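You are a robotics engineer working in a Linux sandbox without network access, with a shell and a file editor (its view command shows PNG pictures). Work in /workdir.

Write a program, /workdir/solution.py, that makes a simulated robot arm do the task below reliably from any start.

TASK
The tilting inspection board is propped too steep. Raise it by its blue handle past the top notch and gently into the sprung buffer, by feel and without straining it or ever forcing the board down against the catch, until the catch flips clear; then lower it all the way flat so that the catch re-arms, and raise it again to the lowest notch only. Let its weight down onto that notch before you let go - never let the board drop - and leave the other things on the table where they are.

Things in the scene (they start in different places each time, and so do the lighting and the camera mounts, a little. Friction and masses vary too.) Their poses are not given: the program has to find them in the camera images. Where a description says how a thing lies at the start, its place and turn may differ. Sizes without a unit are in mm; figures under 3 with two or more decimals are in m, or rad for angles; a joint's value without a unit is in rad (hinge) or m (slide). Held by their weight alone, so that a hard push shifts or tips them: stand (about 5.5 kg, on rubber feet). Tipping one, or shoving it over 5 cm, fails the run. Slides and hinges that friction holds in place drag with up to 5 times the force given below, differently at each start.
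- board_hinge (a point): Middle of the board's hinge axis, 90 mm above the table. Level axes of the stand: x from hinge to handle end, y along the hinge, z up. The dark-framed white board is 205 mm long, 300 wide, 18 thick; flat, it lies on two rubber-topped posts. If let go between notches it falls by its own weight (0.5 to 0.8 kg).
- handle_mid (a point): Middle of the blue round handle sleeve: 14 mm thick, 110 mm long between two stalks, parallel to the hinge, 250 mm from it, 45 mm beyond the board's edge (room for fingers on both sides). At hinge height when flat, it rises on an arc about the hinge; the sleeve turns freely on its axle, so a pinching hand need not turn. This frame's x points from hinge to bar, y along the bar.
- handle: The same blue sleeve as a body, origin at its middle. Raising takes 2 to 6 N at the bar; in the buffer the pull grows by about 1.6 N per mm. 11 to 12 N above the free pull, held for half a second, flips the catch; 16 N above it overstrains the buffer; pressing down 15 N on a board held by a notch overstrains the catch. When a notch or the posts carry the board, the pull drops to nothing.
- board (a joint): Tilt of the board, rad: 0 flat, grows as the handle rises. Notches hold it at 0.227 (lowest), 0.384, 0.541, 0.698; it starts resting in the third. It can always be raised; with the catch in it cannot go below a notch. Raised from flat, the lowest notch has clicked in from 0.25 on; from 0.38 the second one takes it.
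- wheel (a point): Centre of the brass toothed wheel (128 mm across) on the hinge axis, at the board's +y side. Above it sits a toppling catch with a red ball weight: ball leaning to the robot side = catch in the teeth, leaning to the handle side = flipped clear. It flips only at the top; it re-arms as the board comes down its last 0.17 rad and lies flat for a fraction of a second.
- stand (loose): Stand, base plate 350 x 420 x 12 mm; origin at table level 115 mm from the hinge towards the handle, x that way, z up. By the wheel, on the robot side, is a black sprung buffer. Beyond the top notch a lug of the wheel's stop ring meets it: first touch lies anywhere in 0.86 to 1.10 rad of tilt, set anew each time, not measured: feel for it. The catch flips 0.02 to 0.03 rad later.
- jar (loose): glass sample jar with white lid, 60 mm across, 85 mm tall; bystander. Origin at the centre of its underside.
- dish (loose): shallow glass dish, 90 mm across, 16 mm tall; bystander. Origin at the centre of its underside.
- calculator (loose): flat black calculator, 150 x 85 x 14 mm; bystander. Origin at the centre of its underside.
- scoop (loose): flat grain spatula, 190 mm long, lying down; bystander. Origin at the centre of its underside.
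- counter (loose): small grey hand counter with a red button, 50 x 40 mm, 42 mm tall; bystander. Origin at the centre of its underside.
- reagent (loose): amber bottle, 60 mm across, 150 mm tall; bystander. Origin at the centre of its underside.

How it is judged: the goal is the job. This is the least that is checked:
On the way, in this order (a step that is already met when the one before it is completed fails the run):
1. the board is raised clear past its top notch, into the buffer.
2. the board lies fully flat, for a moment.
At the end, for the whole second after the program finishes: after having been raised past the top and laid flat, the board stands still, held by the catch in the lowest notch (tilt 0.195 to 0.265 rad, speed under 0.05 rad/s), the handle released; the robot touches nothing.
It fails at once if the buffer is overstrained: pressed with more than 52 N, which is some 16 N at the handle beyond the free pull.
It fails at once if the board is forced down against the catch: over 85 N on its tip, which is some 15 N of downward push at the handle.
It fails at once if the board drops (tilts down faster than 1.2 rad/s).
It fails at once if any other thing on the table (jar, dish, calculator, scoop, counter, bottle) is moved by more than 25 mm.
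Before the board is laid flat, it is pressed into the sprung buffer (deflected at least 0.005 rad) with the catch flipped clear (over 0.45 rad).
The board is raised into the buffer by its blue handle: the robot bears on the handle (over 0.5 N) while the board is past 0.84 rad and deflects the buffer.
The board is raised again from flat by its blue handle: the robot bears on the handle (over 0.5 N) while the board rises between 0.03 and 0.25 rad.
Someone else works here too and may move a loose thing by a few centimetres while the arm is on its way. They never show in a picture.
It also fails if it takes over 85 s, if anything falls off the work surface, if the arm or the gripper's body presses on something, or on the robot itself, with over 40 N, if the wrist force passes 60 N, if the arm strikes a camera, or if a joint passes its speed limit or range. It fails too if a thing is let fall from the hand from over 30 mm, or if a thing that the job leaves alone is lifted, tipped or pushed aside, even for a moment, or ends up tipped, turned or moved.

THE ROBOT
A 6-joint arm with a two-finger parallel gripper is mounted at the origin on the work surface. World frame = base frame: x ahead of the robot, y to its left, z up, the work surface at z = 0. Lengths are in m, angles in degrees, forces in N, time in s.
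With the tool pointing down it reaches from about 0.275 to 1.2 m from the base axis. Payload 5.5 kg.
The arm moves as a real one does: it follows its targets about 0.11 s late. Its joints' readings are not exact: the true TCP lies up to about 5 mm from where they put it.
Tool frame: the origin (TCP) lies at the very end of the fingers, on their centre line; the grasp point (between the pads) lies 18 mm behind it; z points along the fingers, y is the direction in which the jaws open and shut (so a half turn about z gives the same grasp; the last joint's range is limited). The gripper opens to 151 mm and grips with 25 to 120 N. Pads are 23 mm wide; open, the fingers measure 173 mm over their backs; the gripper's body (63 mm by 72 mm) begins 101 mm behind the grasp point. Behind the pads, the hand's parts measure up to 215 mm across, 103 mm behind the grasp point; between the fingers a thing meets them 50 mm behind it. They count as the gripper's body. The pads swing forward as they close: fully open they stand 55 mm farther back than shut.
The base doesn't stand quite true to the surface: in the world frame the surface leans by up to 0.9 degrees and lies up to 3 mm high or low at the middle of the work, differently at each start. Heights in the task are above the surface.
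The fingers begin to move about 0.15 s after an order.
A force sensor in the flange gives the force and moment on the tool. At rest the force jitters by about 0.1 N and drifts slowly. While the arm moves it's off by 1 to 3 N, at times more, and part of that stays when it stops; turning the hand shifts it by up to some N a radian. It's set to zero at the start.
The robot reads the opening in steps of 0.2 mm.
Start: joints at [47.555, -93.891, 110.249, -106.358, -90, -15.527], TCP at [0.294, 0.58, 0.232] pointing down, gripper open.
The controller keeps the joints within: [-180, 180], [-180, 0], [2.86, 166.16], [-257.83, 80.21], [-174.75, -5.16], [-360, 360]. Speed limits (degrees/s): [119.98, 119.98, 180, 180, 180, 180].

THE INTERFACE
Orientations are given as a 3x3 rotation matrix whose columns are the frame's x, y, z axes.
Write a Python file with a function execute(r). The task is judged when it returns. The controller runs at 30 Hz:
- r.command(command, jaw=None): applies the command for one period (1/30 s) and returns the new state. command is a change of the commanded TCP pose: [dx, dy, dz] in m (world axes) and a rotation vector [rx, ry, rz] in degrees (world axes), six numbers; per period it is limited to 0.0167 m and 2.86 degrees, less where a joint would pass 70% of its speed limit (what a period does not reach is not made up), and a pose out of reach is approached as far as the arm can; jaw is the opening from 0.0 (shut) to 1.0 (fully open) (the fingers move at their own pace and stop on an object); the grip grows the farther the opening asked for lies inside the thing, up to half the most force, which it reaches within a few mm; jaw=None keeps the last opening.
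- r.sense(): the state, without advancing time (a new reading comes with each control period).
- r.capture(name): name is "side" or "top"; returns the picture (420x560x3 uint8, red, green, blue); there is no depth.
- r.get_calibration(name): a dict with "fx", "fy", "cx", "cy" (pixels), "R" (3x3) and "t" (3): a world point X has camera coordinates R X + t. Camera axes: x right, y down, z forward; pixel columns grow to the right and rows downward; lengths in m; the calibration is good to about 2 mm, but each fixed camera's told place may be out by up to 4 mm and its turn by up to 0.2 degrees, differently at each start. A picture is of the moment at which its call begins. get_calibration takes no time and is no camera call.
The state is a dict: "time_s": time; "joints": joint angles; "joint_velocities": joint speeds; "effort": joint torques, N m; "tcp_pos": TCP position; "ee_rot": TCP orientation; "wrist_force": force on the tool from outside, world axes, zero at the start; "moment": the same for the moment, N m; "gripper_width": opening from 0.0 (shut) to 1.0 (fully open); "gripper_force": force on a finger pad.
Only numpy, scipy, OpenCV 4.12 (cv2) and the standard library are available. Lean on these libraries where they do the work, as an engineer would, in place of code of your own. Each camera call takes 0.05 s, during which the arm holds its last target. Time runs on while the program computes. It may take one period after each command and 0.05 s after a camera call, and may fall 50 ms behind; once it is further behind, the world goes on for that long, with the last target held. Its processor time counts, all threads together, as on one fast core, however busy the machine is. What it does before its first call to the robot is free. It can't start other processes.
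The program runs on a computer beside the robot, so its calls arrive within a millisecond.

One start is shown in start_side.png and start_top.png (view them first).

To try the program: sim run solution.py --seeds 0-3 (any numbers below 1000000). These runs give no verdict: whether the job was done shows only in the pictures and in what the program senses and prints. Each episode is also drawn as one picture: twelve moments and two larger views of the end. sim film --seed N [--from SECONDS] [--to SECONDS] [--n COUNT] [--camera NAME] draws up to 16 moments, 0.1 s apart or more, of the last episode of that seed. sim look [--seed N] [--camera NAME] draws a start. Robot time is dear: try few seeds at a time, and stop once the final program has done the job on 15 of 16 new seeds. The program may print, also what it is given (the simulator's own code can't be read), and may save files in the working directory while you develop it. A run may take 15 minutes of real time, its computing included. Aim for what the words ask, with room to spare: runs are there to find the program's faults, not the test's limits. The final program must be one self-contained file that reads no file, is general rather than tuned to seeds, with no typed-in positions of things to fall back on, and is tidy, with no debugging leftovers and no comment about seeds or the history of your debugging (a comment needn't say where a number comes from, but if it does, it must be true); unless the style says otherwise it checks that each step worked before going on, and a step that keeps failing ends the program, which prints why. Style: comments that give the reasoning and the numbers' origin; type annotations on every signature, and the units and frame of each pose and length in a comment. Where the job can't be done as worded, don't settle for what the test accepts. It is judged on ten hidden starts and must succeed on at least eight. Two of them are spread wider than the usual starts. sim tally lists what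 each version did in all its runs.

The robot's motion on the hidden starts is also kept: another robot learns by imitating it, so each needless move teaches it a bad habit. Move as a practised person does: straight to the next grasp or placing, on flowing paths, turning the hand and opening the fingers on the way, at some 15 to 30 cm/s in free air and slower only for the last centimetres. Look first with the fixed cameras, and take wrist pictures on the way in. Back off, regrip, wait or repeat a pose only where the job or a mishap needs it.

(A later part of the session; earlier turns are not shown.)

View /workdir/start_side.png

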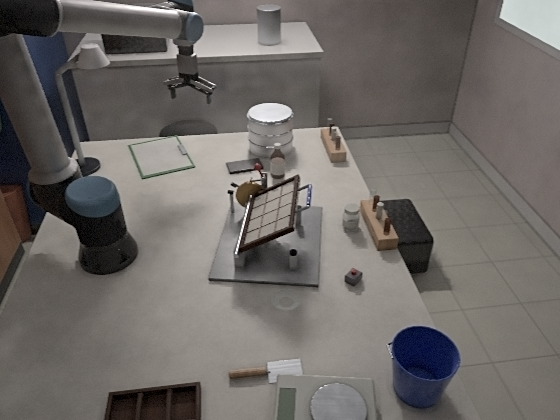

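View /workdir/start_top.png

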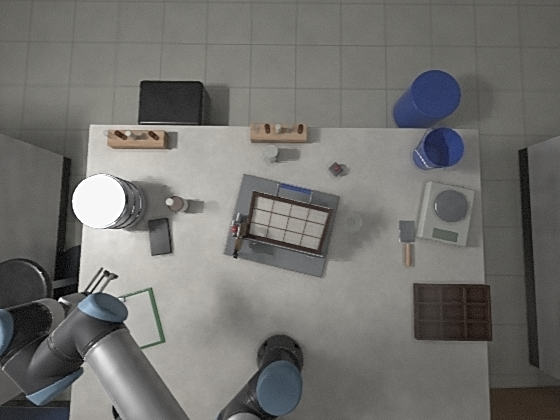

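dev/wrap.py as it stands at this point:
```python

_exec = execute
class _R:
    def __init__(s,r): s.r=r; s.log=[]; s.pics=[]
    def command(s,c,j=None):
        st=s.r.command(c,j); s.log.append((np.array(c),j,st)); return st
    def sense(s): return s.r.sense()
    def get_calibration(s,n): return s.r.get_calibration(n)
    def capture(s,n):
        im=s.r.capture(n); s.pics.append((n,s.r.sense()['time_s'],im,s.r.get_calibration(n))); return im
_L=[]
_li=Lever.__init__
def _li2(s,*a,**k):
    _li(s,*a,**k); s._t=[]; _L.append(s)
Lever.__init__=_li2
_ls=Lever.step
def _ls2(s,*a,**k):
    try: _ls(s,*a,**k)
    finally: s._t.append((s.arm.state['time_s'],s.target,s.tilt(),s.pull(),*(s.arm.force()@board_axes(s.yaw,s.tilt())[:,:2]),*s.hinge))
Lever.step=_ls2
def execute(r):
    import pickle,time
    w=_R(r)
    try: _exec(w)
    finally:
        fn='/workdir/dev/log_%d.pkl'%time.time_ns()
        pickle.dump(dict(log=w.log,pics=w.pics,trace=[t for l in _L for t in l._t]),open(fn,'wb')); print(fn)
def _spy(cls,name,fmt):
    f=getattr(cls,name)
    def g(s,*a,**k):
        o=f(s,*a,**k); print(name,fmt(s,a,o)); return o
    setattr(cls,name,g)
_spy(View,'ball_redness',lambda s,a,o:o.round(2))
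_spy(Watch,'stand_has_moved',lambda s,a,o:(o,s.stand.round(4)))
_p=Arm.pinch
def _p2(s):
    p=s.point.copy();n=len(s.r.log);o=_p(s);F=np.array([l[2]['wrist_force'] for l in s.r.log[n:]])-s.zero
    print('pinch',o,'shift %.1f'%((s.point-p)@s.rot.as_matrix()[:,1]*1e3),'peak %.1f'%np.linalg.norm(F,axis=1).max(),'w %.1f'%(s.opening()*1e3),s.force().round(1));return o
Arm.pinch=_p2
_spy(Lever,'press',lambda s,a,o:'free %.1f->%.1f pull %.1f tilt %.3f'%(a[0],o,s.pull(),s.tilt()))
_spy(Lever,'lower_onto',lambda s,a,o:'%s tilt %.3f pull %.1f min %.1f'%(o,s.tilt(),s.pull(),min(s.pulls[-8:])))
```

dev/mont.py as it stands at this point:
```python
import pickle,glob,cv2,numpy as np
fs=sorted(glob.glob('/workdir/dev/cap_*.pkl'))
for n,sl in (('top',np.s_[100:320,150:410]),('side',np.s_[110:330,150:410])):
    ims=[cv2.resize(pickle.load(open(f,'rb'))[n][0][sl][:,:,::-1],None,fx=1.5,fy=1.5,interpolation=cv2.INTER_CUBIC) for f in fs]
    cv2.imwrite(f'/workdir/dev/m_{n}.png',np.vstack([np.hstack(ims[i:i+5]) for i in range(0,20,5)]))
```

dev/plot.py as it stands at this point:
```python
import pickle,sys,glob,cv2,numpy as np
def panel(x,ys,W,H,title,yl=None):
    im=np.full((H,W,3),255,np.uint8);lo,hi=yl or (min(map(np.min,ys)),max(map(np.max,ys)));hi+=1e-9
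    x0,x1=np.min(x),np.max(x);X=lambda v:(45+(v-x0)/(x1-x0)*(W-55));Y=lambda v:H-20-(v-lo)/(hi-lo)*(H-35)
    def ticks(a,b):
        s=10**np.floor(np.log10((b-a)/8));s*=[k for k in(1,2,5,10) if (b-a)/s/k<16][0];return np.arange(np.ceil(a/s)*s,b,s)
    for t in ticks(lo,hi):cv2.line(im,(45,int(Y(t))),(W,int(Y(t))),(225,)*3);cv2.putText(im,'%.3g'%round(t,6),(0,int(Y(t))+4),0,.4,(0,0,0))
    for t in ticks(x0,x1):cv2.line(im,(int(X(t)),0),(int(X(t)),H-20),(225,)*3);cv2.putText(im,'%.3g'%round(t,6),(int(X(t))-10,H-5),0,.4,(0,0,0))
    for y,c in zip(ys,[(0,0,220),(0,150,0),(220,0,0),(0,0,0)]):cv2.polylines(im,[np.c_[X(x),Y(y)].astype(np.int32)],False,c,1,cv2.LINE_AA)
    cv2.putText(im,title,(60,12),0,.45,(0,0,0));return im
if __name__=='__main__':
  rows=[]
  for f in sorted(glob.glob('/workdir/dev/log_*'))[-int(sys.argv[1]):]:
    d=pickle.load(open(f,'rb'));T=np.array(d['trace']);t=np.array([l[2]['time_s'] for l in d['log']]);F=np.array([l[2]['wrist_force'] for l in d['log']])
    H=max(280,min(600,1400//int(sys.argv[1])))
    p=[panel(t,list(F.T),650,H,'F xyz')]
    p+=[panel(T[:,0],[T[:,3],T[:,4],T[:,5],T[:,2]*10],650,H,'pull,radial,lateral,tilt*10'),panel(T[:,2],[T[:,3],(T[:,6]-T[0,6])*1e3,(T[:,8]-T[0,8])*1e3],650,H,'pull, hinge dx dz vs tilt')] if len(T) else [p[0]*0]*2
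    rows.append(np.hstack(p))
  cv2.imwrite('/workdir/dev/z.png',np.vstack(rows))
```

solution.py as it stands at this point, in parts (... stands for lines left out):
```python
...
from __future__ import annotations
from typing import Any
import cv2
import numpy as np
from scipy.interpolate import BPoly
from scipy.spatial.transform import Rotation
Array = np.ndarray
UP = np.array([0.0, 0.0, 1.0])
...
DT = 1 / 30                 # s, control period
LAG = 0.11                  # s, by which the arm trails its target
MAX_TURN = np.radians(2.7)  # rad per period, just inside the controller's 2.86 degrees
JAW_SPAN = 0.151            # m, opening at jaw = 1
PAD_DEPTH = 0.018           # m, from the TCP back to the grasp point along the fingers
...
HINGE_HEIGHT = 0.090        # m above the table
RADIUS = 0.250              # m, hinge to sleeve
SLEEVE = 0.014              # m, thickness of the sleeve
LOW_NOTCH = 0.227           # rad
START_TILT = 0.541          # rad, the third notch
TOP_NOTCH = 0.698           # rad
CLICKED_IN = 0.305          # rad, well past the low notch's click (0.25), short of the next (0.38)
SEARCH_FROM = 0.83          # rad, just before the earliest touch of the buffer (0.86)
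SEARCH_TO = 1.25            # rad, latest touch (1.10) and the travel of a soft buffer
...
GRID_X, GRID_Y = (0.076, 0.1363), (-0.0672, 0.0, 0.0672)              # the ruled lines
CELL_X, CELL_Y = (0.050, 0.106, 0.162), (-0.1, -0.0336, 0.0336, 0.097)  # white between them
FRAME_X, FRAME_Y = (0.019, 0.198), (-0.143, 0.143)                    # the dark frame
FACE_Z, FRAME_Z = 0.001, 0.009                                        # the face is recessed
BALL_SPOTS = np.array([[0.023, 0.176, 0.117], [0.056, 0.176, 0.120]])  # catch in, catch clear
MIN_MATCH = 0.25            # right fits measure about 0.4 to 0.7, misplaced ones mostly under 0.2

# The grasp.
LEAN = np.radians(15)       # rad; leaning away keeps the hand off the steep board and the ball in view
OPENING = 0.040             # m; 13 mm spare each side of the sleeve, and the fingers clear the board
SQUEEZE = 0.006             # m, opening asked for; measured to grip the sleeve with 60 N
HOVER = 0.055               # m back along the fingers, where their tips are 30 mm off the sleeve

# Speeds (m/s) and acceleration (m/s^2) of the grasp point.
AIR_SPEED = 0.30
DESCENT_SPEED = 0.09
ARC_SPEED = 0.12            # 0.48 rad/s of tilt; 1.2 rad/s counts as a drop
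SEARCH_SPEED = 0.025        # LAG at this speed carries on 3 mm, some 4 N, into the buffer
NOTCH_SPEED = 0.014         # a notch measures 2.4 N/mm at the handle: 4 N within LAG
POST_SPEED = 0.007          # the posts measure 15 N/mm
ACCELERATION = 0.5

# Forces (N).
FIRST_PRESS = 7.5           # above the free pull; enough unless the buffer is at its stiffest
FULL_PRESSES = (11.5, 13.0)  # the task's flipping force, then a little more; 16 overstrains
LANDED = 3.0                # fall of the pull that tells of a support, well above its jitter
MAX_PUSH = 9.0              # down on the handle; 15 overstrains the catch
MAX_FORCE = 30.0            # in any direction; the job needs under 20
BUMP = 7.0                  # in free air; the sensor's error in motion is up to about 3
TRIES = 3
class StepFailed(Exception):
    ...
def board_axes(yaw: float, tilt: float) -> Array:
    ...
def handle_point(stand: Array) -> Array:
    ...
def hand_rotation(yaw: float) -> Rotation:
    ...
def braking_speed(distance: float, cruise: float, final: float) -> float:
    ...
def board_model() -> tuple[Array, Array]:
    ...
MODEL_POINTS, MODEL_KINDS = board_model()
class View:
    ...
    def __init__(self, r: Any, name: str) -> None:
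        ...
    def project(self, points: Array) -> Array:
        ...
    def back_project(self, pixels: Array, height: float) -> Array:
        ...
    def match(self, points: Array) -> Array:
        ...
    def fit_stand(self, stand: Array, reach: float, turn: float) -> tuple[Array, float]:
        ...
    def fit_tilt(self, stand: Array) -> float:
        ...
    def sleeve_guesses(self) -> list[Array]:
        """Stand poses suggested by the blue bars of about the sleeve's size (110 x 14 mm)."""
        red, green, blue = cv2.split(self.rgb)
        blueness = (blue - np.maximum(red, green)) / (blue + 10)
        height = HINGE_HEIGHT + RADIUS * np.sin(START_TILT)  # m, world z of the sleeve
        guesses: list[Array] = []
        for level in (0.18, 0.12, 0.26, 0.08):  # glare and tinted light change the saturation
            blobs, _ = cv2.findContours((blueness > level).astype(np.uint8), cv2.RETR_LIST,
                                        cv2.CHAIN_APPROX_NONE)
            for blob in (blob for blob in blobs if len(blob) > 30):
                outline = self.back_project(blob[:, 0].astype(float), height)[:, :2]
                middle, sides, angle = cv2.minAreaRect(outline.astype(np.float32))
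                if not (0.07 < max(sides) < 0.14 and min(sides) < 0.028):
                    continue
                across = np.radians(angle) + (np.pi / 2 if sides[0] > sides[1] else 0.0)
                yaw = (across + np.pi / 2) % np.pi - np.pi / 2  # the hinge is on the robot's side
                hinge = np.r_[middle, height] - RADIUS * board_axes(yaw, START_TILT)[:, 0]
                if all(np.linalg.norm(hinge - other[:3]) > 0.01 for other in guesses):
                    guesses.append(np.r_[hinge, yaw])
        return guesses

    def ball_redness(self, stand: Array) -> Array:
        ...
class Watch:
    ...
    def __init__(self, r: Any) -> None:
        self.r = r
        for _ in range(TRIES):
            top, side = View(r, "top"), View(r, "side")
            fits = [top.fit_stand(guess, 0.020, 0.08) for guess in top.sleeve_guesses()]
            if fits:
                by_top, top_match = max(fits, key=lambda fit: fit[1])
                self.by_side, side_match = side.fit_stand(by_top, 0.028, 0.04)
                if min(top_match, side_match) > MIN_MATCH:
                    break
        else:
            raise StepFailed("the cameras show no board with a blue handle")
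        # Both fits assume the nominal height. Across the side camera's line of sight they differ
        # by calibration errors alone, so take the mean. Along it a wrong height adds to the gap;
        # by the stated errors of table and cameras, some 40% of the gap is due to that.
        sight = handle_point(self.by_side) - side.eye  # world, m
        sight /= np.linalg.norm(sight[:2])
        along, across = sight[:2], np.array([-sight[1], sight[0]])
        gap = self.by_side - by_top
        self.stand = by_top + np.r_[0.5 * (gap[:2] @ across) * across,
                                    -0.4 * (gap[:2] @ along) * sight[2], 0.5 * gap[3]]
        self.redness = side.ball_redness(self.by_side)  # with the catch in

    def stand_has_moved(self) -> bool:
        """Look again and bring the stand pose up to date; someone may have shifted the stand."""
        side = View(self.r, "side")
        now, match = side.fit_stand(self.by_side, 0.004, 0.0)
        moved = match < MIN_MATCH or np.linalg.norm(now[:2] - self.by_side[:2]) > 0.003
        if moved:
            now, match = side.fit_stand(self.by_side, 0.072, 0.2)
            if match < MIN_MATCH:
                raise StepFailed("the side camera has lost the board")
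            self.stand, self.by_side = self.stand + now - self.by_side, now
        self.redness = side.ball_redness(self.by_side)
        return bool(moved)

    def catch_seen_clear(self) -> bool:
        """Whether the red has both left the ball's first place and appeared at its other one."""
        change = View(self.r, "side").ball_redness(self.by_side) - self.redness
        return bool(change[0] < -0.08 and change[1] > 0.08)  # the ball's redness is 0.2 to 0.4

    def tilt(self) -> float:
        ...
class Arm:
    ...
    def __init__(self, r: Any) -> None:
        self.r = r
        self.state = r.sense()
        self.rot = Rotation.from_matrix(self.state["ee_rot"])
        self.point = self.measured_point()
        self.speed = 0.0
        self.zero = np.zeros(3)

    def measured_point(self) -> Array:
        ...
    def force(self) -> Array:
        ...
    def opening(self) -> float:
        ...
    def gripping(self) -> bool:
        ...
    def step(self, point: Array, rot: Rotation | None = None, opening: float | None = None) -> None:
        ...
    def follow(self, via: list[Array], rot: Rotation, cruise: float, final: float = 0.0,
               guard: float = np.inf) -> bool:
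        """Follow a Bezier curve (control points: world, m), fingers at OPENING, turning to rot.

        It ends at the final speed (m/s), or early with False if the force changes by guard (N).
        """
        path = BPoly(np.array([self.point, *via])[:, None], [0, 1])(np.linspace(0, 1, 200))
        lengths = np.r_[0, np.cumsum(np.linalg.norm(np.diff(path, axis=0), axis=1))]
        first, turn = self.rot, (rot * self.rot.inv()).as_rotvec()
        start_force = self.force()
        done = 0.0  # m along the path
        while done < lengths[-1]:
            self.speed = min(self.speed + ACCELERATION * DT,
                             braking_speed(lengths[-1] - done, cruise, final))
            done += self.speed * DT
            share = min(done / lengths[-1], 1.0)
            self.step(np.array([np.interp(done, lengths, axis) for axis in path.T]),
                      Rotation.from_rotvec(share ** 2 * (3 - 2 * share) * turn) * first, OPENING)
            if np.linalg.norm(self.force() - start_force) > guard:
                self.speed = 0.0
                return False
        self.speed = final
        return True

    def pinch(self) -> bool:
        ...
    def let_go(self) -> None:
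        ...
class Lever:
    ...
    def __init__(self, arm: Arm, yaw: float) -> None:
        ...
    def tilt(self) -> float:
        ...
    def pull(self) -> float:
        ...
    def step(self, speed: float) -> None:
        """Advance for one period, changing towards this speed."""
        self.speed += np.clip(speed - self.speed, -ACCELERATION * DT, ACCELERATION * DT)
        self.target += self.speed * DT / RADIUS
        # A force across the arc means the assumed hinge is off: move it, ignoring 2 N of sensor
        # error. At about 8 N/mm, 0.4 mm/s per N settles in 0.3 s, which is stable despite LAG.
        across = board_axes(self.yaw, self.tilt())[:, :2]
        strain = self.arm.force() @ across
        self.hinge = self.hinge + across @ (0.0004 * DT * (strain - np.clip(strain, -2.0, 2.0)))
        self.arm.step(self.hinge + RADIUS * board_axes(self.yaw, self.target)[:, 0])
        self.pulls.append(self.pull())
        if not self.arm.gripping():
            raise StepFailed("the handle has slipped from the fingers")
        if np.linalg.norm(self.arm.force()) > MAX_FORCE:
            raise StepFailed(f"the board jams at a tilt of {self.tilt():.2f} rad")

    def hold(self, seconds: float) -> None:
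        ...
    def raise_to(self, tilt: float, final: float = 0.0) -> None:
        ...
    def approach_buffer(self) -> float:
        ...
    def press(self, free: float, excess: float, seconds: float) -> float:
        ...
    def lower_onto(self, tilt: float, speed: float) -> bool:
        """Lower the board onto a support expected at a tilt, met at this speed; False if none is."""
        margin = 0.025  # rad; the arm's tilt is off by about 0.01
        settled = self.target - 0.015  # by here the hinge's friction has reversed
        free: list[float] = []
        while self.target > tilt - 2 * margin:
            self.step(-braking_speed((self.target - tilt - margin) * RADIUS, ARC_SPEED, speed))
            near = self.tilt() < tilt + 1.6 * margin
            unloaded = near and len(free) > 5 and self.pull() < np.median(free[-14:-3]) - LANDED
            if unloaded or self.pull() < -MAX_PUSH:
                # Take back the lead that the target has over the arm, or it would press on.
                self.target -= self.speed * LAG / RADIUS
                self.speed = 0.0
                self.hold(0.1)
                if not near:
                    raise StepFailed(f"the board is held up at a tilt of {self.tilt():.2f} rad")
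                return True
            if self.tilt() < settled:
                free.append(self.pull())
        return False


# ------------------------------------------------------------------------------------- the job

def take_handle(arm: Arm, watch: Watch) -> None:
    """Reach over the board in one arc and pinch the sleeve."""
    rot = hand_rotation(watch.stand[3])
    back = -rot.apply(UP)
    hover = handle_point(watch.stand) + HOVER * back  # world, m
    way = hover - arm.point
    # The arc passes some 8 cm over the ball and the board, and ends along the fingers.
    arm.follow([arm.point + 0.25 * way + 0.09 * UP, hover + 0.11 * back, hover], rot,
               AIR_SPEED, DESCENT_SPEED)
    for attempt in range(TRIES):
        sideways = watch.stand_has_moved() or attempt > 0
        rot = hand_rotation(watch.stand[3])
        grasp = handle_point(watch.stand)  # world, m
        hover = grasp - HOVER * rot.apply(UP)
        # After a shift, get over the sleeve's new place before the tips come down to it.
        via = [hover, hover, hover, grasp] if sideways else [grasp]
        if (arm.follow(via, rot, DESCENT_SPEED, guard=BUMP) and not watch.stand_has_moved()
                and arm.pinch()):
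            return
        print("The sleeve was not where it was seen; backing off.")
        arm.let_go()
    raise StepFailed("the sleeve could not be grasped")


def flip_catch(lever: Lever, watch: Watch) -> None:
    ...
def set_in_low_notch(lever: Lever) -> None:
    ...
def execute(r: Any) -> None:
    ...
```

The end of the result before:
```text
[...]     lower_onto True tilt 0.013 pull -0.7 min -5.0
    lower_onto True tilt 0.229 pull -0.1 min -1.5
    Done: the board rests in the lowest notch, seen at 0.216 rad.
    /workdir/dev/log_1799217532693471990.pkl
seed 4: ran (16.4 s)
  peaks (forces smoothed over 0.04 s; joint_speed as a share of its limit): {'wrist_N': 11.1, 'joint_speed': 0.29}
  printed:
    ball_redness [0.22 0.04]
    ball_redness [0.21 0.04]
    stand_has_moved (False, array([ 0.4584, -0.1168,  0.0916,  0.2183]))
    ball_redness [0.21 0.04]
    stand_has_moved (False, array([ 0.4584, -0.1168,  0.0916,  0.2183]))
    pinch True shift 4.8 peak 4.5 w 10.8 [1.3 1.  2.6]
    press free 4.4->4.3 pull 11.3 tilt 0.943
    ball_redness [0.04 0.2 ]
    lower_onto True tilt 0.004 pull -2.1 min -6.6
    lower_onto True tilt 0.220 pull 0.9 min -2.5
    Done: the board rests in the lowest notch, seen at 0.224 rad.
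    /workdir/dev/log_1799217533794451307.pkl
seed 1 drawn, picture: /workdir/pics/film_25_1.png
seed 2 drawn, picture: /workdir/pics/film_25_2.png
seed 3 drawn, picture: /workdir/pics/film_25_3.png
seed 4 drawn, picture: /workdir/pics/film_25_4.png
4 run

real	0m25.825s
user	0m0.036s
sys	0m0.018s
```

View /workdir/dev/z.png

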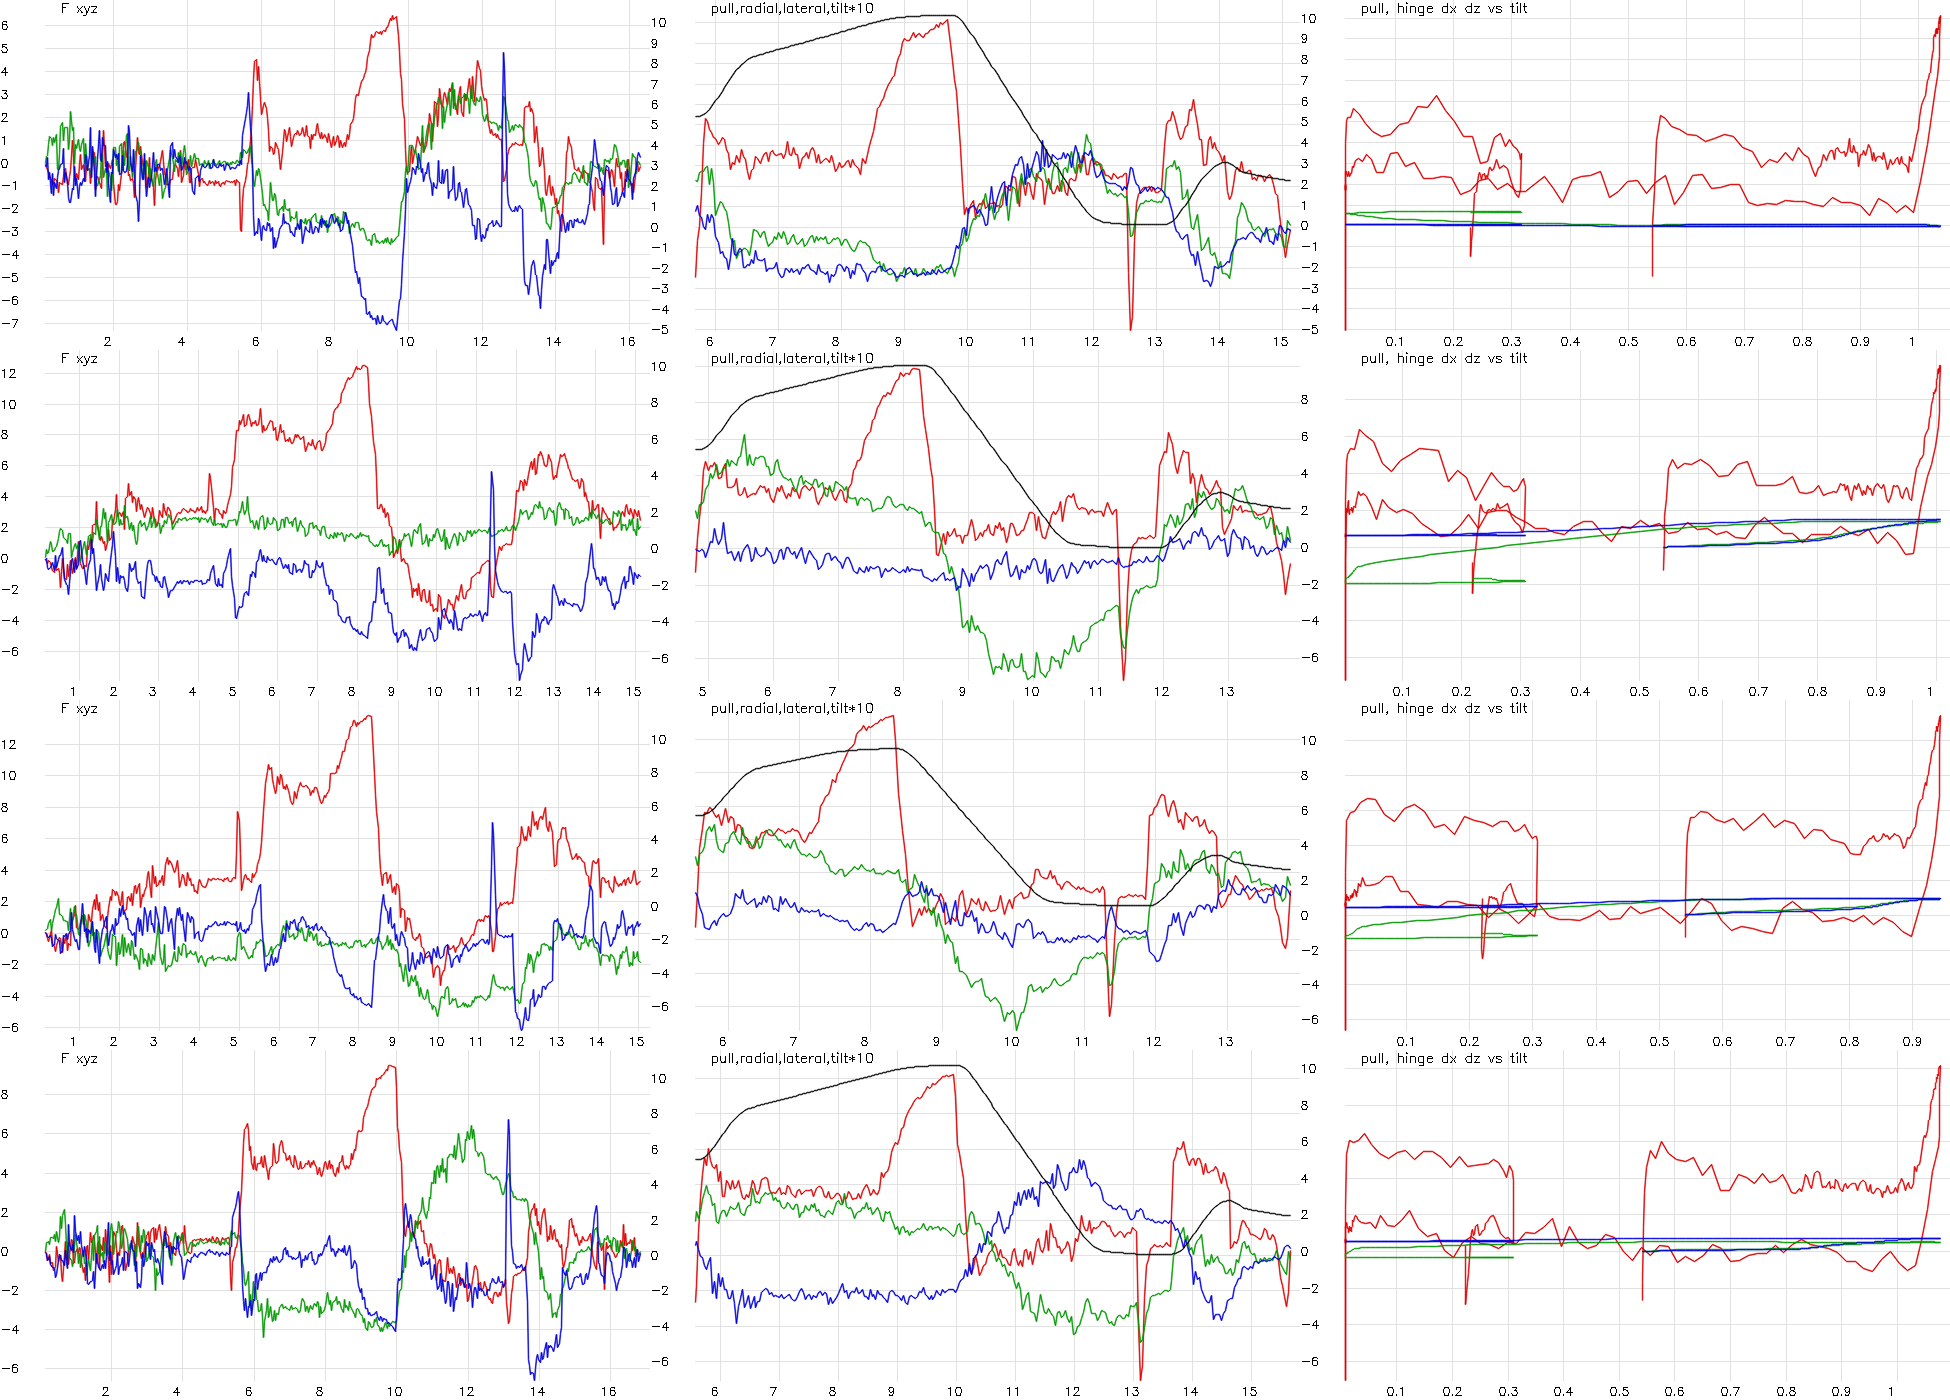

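```bash
cd /workdir; python3 - <<'E'
s=open('solution.py').read()
def rep(a,b):
    global s
    assert s.count(a)==1,a
    s=s.replace(a,b)
a=s.index("            fits = [top.fit_stand");b=s.index("        # Both fits assume")
s=s[:a]+'''            fits = [top.fit_stand(guess, 0.020, 0.08) for guess in top.sleeve_guesses()]
            fits = [fit for fit in fits if fit[1] > MIN_MATCH]
            if fits:
                break
        else:
            raise StepFailed("the top camera shows no board with a blue handle")
        by_top, _ = max(fits, key=lambda fit: fit[1])
        by_side, match = side.fit_stand(by_top, 0.028, 0.04)
        # The stand pose as the side camera sees it; its view may be too slanted to add anything.
        self.by_side = by_side if match > MIN_MATCH else by_top
'''+s[b:]
a=s.index("    def stand_has_moved");b=s.index("    def catch_seen_clear")
s=s[:a]+'''    def look_again(self) -> float:
        """Update the stand pose, in case someone has shifted it; returns the sleeve's shift (m)."""
        side = View(self.r, "side")
        now, match = side.fit_stand(self.by_side, 0.004, 0.0)
        shift = 0.0
        if match < MIN_MATCH or np.linalg.norm(now[:2] - self.by_side[:2]) > 0.003:
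            now, match = side.fit_stand(self.by_side, 0.072, 0.2)
            if match > MIN_MATCH:  # else the board is hidden, and the grasp's own checks must tell
                shift = float(np.linalg.norm(handle_point(now) - handle_point(self.by_side)))
                self.stand, self.by_side = self.stand + now - self.by_side, now
        self.redness = side.ball_redness(self.by_side)
        return shift

'''+s[b:]
rep("watch.stand_has_moved() or attempt > 0","watch.look_again() > SLACK or attempt > 0")
rep("not watch.stand_has_moved()\n","watch.look_again() <= SLACK\n")
rep("HOVER = 0.055 ","SLACK = 0.005               # m, shift of the sleeve that this spare room takes on top of the errors\nHOVER = 0.055 ")
rep('''                self.speed = 0.0
                return False
''','''                self.step(self.measured_point())  # or the arm would press on for LAG
                self.speed = 0.0
                return False
''')
a=s.index("            near = self.tilt()");b=s.index("# ------------------------------------------------------------------------------------- the job")
s=s[:a]+'''            near = self.tilt() < tilt + 1.6 * margin and len(free) > 5
            hanging = float(np.median(free[-14:-3])) if near else -np.inf  # N, the pull just before
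            if self.pull() < max(hanging - LANDED, -MAX_PUSH):
                # The target leads the arm. Taking back half of that lead eases the contact and
                # still leaves the board's weight on the support.
                self.target -= 0.5 * self.speed * LAG / RADIUS
                self.speed = 0.0
                self.hold(0.15)
                if not near:
                    raise StepFailed(f"the board is held up at a tilt of {self.tilt():.2f} rad")
                if self.pull() < hanging - LANDED / 2:  # a blip of the sensor would have passed
                    return True
            elif self.tilt() < settled:
                free.append(self.pull())
        return False


'''+s[b:]
rep("FIRST_PRESS = 7.5           # above the free pull; enough unless the buffer is at its stiffest","FIRST_PRESS = 8.5           # above the free pull; the catch was seen to flip at 5 to 7")
rep("# The task's x" if False else "LAG at this speed carries on 3 mm, some 4 N, into the buffer","within LAG this goes 3 mm, at most some 4 N, into the buffer")
open('solution.py','w').write(s)
E
sed -i "s/'stand_has_moved'/'look_again'/" dev/wrap.py
cat solution.py dev/wrap.py > dev/f1.py; cat >> dev/f1.py <<'E'
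# faults: stale first pose (as if the stand was shifted), ball never seen, first press too weak
_wi=Watch.__init__
def _wi2(s,r):
    _wi(s,r); d=np.array([-.03,.025,0,.06]); s.stand=s.stand+d; s.by_side=s.by_side+d
Watch.__init__=_wi2
Watch.catch_seen_clear=lambda s:False
E
cat solution.py dev/wrap.py > dev/f2.py; cat >> dev/f2.py <<'E'
# faults: 9 mm aiming error; first press skipped so that the top notch holds
_wi=Watch.__init__
def _wi2(s,r):
    _wi(s,r); s.stand=s.stand+[.009,0,0,0]
Watch.__init__=_wi2
_pp=Lever.press; _n=[0]
def _pp2(s,f,e,t):
    _n[0]+=1
    return f if _n[0]<=2 else _pp(s,f,e,t)
Lever.press=_pp2
E
sim run dev/f1.py --seeds 5; sim run dev/f2.py --seeds 6; python3 dev/plot.py 2
```

View /workdir/dev/z.png

```text
seed 5: ran (20.18 s, 0.1 s of it while the program computed)
  peaks (forces smoothed over 0.04 s; joint_speed as a share of its limit): {'wrist_N': 14.49, 'joint_speed': 0.28}
  printed:
    ball_redness [0.31 0.02]
    ball_redness [0.31 0.02]
    look_again (0.047974929660687254, array([ 0.4676, -0.0931,  0.0899, -0.0416]))
    ball_redness [0.31 0.02]
    look_again (0.0, array([ 0.4676, -0.0931,  0.0899, -0.0416]))
    pinch True shift 3.6 peak 2.8 w 10.6 [ 0.4 -0.1  2.2]
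    press free 3.6->3.2 pull 11.1 tilt 0.991
    press free 3.2->3.2 pull 14.3 tilt 1.010
    lower_onto False tilt 0.653 pull 0.3 min 0.3
    lower_onto True tilt 0.006 pull -5.6 min -8.0
    lower_onto True tilt 0.222 pull -0.8 min -2.5
    Done: the board rests in the lowest notch, seen at 0.224 rad.
    /workdir/dev/log_1799217638183196002.pkl
seed 5 drawn, picture: /workdir/pics/film_26_5.png
1 run
seed 6: ran (19.1 s)
  peaks (forces smoothed over 0.04 s; joint_speed as a share of its limit): {'wrist_N': 17.16, 'joint_speed': 0.31}
  printed:
    ball_redness [0.26 0.03]
    ball_redness [0.26 0.03]
    look_again (0.0, array([0.4559, 0.098 , 0.0924, 0.2497]))
    ball_redness [0.26 0.03]
    look_again (0.0, array([0.4559, 0.098 , 0.0924, 0.2497]))
    pinch True shift -4.8 peak 4.6 w 10.6 [0.5 0.8 4.5]
    ball_redness [0.26 0.03]
    ball_redness [0.26 0.03]
    lower_onto True tilt 0.698 pull -2.0 min -3.9
    The catch is still in; pressing again.
    press free 4.5->4.2 pull 16.9 tilt 1.041
    ball_redness [0.03 0.25]
    lower_onto True tilt 0.008 pull -3.4 min -6.1
    lower_onto True tilt 0.222 pull -1.5 min -3.6
    Done: the board rests in the lowest notch, seen at 0.220 rad.
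    /workdir/dev/log_1799217664565278822.pkl
seed 6 drawn, picture: /workdir/pics/film_27_6.png
1 run
```

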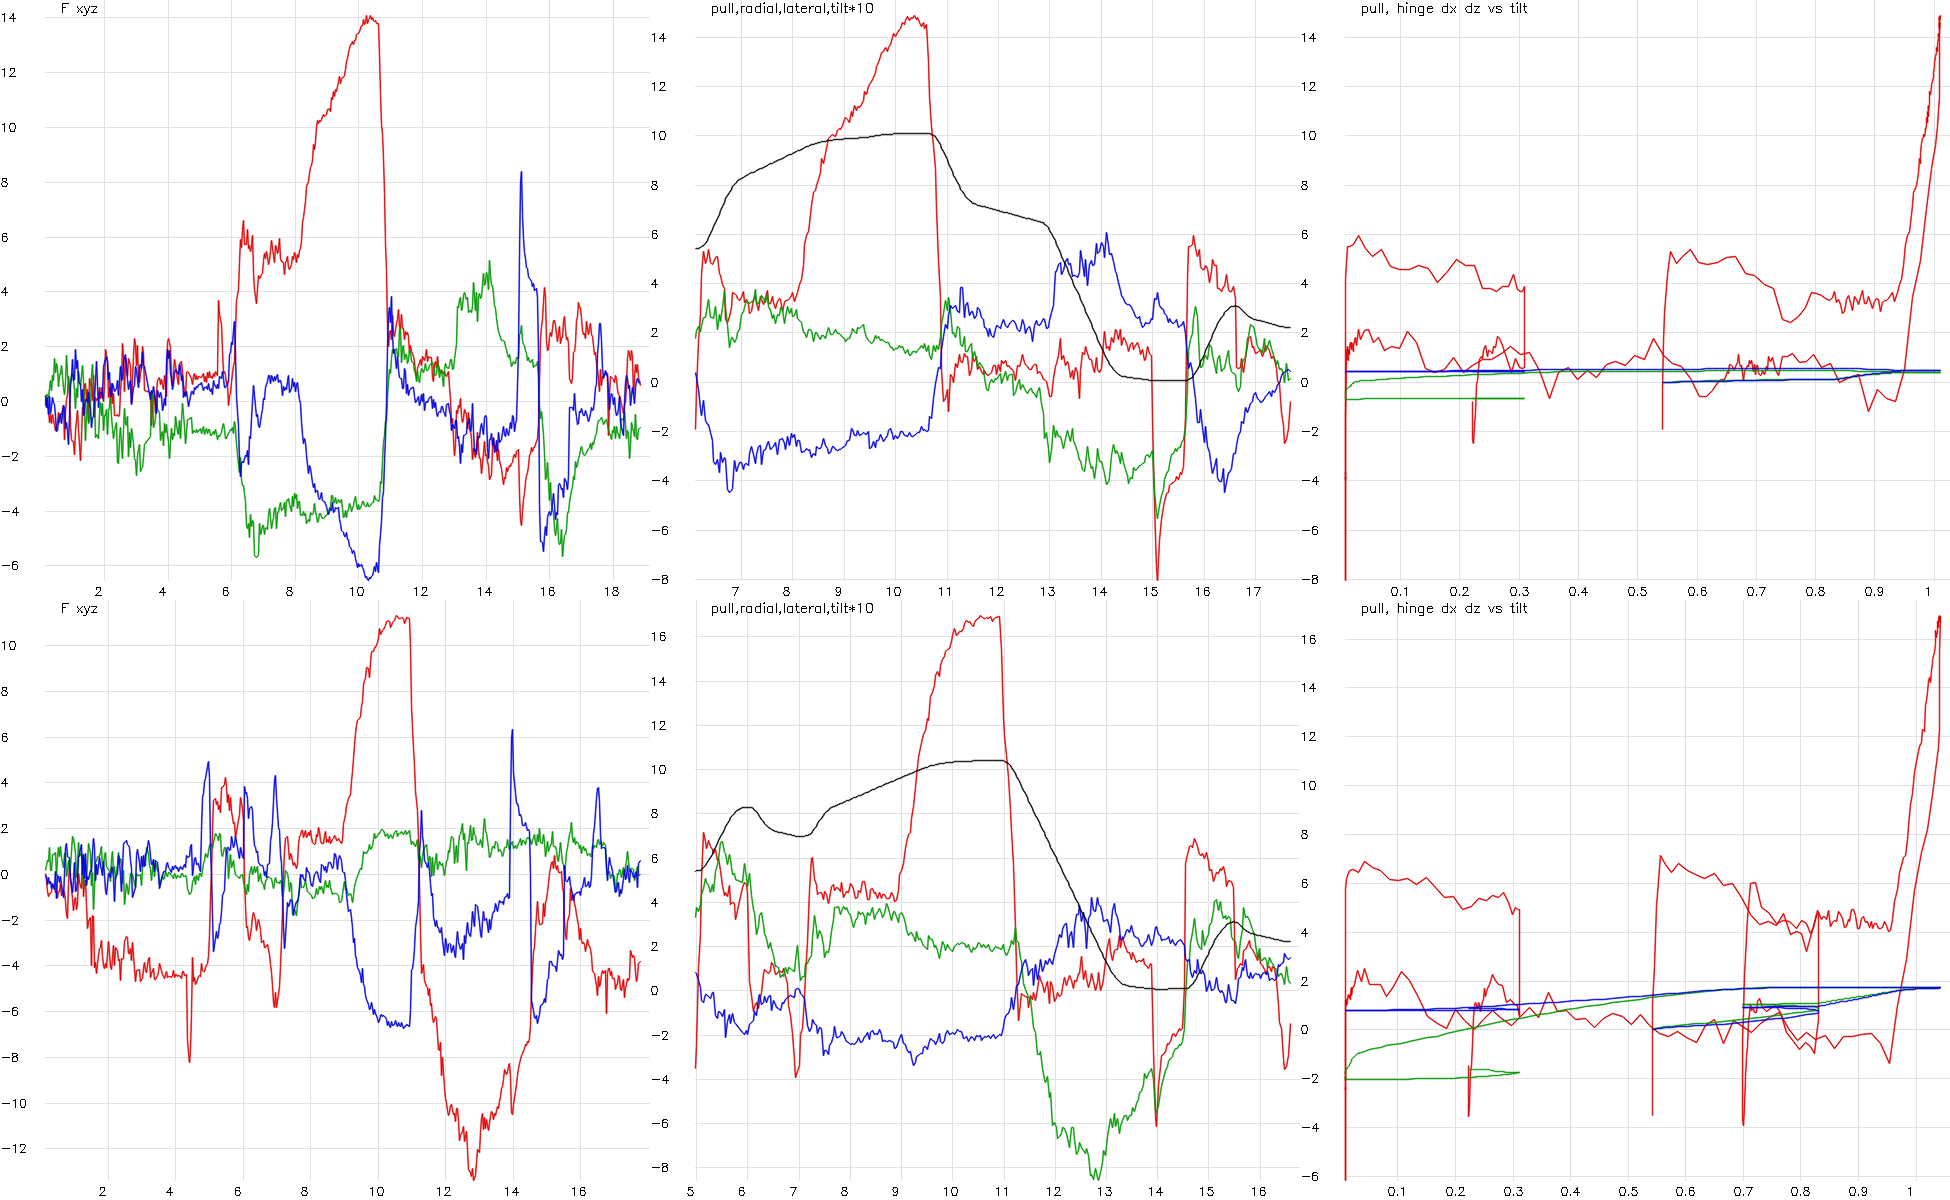

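```bash
cd /workdir; python3 - <<'E'
s=open('solution.py').read()
def rep(a,b):
    global s
    assert s.count(a)==1,a
    s=s.replace(a,b)
rep("At about 8 N/mm, 0.4 mm/s per N settles in 0.3 s, which is stable despite LAG.","At some 5 N/mm, 0.7 mm/s per N settles in 0.3 s, which is stable despite LAG.")
rep("0.0004 * DT","0.0007 * DT")
rep("margin = 0.025  # rad; the arm's tilt is off by about 0.01","margin = 0.03  # rad; the arm's tilt is off by about 0.01")
rep("the catch was seen to flip at 5 to 7","as measured, the catch is over by 7")
rep('''by_side + now - self.by_side, now
''' if False else '''self.stand + now - self.by_side, now
''','''self.stand + now - self.by_side, now
                print(f"The handle has been shifted by {shift * 1000:.0f} mm.")
''')
open('solution.py','w').write(s)
E
cat solution.py dev/wrap.py > dev/f3.py; cat >> dev/f3.py <<'E'
# fault: the look at the grasp reports a shift once
_la=Watch.look_again; _n=[0]
def _la2(s):
    _n[0]+=1; o=_la(s); return .02 if _n[0]==2 else o
Watch.look_again=_la2
E
sim run dev/f3.py --seeds 7; python3 dev/plot.py 1
cat > dev/v2.py <<'E'
import sys,glob,pickle,time;sys.path.insert(0,'/workdir')
from solution import *
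class F:
    def __init__(s,d):s.d=d
    def capture(s,n):return s.d[n][0]
    def get_calibration(s,n):return s.d[n][1]
for f in sorted(glob.glob('/workdir/dev/cap_*.pkl')):
    d=pickle.load(open(f,'rb'));o=[]
    for gain,tint in((1,(1,1,1)),(.5,(1,1,1)),(1.4,(1,1,1)),(1,(1.08,1,.88)),(1,(.9,1,1.1))):
        e={n:(np.clip(d[n][0]*gain*np.array(tint),0,255).astype(np.uint8),d[n][1]) for n in('top','side')}
        try:o.append(Watch(F(e)).stand)
        except StepFailed:o.append(np.full(4,np.nan))
    print(np.round(np.abs(np.array(o)-o[0])[:,:3].max(1)*1e3,1),end=' ')
print()
for f in sorted(glob.glob('/workdir/dev/log_*'))[1:]:
    d=pickle.load(open(f,'rb'));st=Watch(F({n:(im,c) for n,t,im,c in d['pics'][:2]})).stand
    P=np.array([l[2]['tcp_pos'] for l in d['log'] if l[2]['time_s']<2.9]);v=np.linalg.norm(np.diff(P,axis=0),axis=1)*30
    ball=st[:3]+board_axes(st[3],0)@BALL_SPOTS[0];edge=st[:3]+np.c_[np.full(31,.205),np.linspace(-.15,.15,31),np.full(31,.009)]@board_axes(st[3],START_TILT).T
    print('ball %.3f edge %.3f zmax %.3f vmax %.2f'%(np.linalg.norm(P-ball,axis=1).min(),np.linalg.norm(P[:55,None]-edge,axis=2).min(),P[:,2].max(),v.max()))
E
python3 dev/v2.py
```

View /workdir/dev/z.png

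```text
seed 7: ran (19.7 s)
  peaks (forces smoothed over 0.04 s; joint_speed as a share of its limit): {'wrist_N': 10.05, 'joint_speed': 0.27}
  printed:
    ball_redness [0.22 0.01]
    ball_redness [0.21 0.01]
    look_again (0.0, array([ 0.4606,  0.0254,  0.0912, -0.0152]))
    ball_redness [0.2  0.01]
    look_again (0.0, array([ 0.4606,  0.0254,  0.0912, -0.0152]))
    The sleeve was not where it was seen; backing off.
    ball_redness [0.21 0.01]
    look_again (0.0, array([ 0.4606,  0.0254,  0.0912, -0.0152]))
    ball_redness [0.2  0.01]
    look_again (0.0, array([ 0.4606,  0.0254,  0.0912, -0.0152]))
    pinch True shift 4.4 peak 2.7 w 10.8 [1.9 0.3 1.9]
    press free 2.6->2.4 pull 10.3 tilt 1.062
    ball_redness [0.01 0.18]
    lower_onto True tilt 0.008 pull -3.2 min -5.5
    lower_onto True tilt 0.223 pull -1.3 min -1.6
    Done: the board rests in the lowest notch, seen at 0.224 rad.
    /workdir/dev/log_1799217723900212252.pkl
seed 7 drawn, picture: /workdir/pics/film_28_7.png
1 run
[0.  0.3 0.3 0.3 0.6] [0.  0.1 0.1 0.  0.4] [0.  0.2 0.  0.2 0.2] [0.  0.  0.  0.1 0.2] [0.  0.4 0.2 0.5 0.6] [0.  0.  0.  0.2 0.2] [0.  0.1 0.2 0.1 0.3] [0.  0.1 0.3 0.  0.4] [0.  0.2 0.2 nan 0. ] [0.  0.4 0.2 0.2 0.3] [0.  0.4 0.5 0.5 0.4] [0.  0.2 0.3 0.4 0.5] [0.  0.2 0.3 0.3 0.2] [0.  0.6 0.3 0.  0.2] [0.  0.2 0.  0.2 0.1] [0.  0.4 0.2 0.5 0.2] [0.  0.2 0.2 0.2 0.4] [0.  0.3 0.4 0.5 0.1] [0.  0.3 0.  0.2 0. ] [0.  0.4 0.2 0.2 0.2] 
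ball 0.135 edge 0.240 zmax 0.319 vmax 0.30
ball 0.111 edge 0.115 zmax 0.319 vmax 0.30
ball 0.186 edge 0.206 zmax 0.321 vmax 0.30
ball 0.122 edge 0.220 zmax 0.321 vmax 0.30
ball 0.139 edge 0.244 zmax 0.320 vmax 0.30
ball 0.157 edge 0.116 zmax 0.322 vmax 0.30
ball 0.131 edge 0.162 zmax 0.321 vmax 0.30
```

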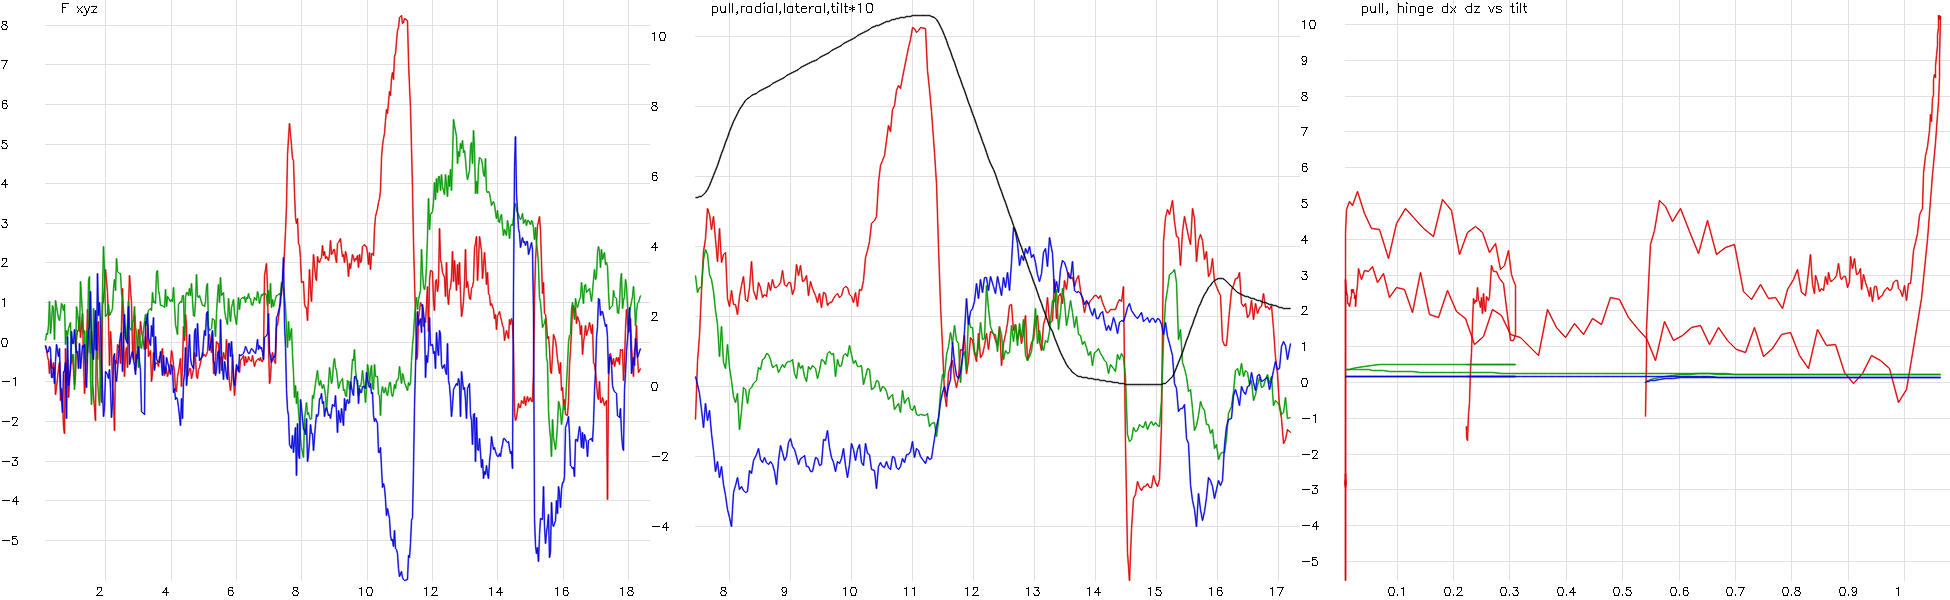

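```bash
cd /workdir; python3 - <<'E'
s=open('solution.py').read()
def rep(a,b):
    global s
    assert s.count(a)==1,a
    s=s.replace(a,b)
rep('''        red, green, blue = cv2.split(self.rgb)
''','''        tint = np.median(self.rgb[::8, ::8], axis=(0, 1))  # table and floor are nearly grey
        red, green, blue = cv2.split(self.rgb * (tint.mean() / tint))
''')
rep("# glare and tinted light change the saturation","# glare changes the saturation")
rep("some 8 cm over","some 10 cm over")
open('solution.py','w').write(s)
E
python3 dev/v2.py | head -1; sim run solution.py --seeds 100-107 | grep -v drawn
```

```text
[0.  0.3 0.  0.6 0. ] [0.  0.2 0.  0.  0. ] [0.  0.1 0.1 0.  0. ] [0.  0.  0.1 0.  0. ] [0.  0.4 0.  0.  0. ] [0.  0.2 0.1 0.1 0.1] [0.  0.1 0.6 0.  0. ] [0.  0.1 0.1 0.1 0. ] [0.  0.3 0.2 0.  0. ] [0.  0.2 0.2 0.  0. ] [0.  0.3 0.2 0.  0. ] [0.  0.2 0.3 0.3 0.1] [0.  0.1 0.1 0.2 0. ] [0.  0.3 0.4 0.  0.1] [0. 0. 0. 0. 0.] [0.  0.2 0.  0.  0. ] [0.  0.4 0.4 0.  0. ] [0.  0.4 0.3 0.  0.1] [0.  0.3 0.2 0.  0. ] [0.  0.2 0.5 0.3 0. ] 
seed 100: ran (21.78 s)
  peaks (forces smoothed over 0.04 s; joint_speed as a share of its limit): {'wrist_N': 15.86, 'joint_speed': 0.33}
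  printed:
    Done: the board rests in the lowest notch, seen at 0.220 rad.
seed 101: ran (16.77 s)
  peaks (forces smoothed over 0.04 s; joint_speed as a share of its limit): {'wrist_N': 11.28, 'joint_speed': 0.27}
  printed:
    Done: the board rests in the lowest notch, seen at 0.220 rad.
seed 102: ran (21.78 s)
  peaks (forces smoothed over 0.04 s; joint_speed as a share of its limit): {'wrist_N': 14.53, 'joint_speed': 0.31}
  printed:
    Done: the board rests in the lowest notch, seen at 0.208 rad.
seed 103: ran (21.02 s)
  peaks (forces smoothed over 0.04 s; joint_speed as a share of its limit): {'wrist_N': 15.2, 'joint_speed': 0.3}
  printed:
    Done: the board rests in the lowest notch, seen at 0.216 rad.
seed 104: ran (18.1 s)
  peaks (forces smoothed over 0.04 s; joint_speed as a share of its limit): {'wrist_N': 11.74, 'joint_speed': 0.28}
  printed:
    Done: the board rests in the lowest notch, seen at 0.220 rad.
seed 105: ran (20.18 s)
  peaks (forces smoothed over 0.04 s; joint_speed as a share of its limit): {'wrist_N': 13.67, 'joint_speed': 0.3}
  printed:
    Done: the board rests in the lowest notch, seen at 0.216 rad.
seed 106: ran (20.35 s)
  peaks (forces smoothed over 0.04 s; joint_speed as a share of its limit): {'wrist_N': 14.39, 'joint_speed': 0.29}
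  printed:
    Done: the board rests in the lowest notch, seen at 0.224 rad.
seed 107: ran (17.77 s)
  peaks (forces smoothed over 0.04 s; joint_speed as a share of its limit): {'wrist_N': 11.77, 'joint_speed': 0.29}
  printed:
    Done: the board rests in the lowest notch, seen at 0.216 rad.
8 run
```

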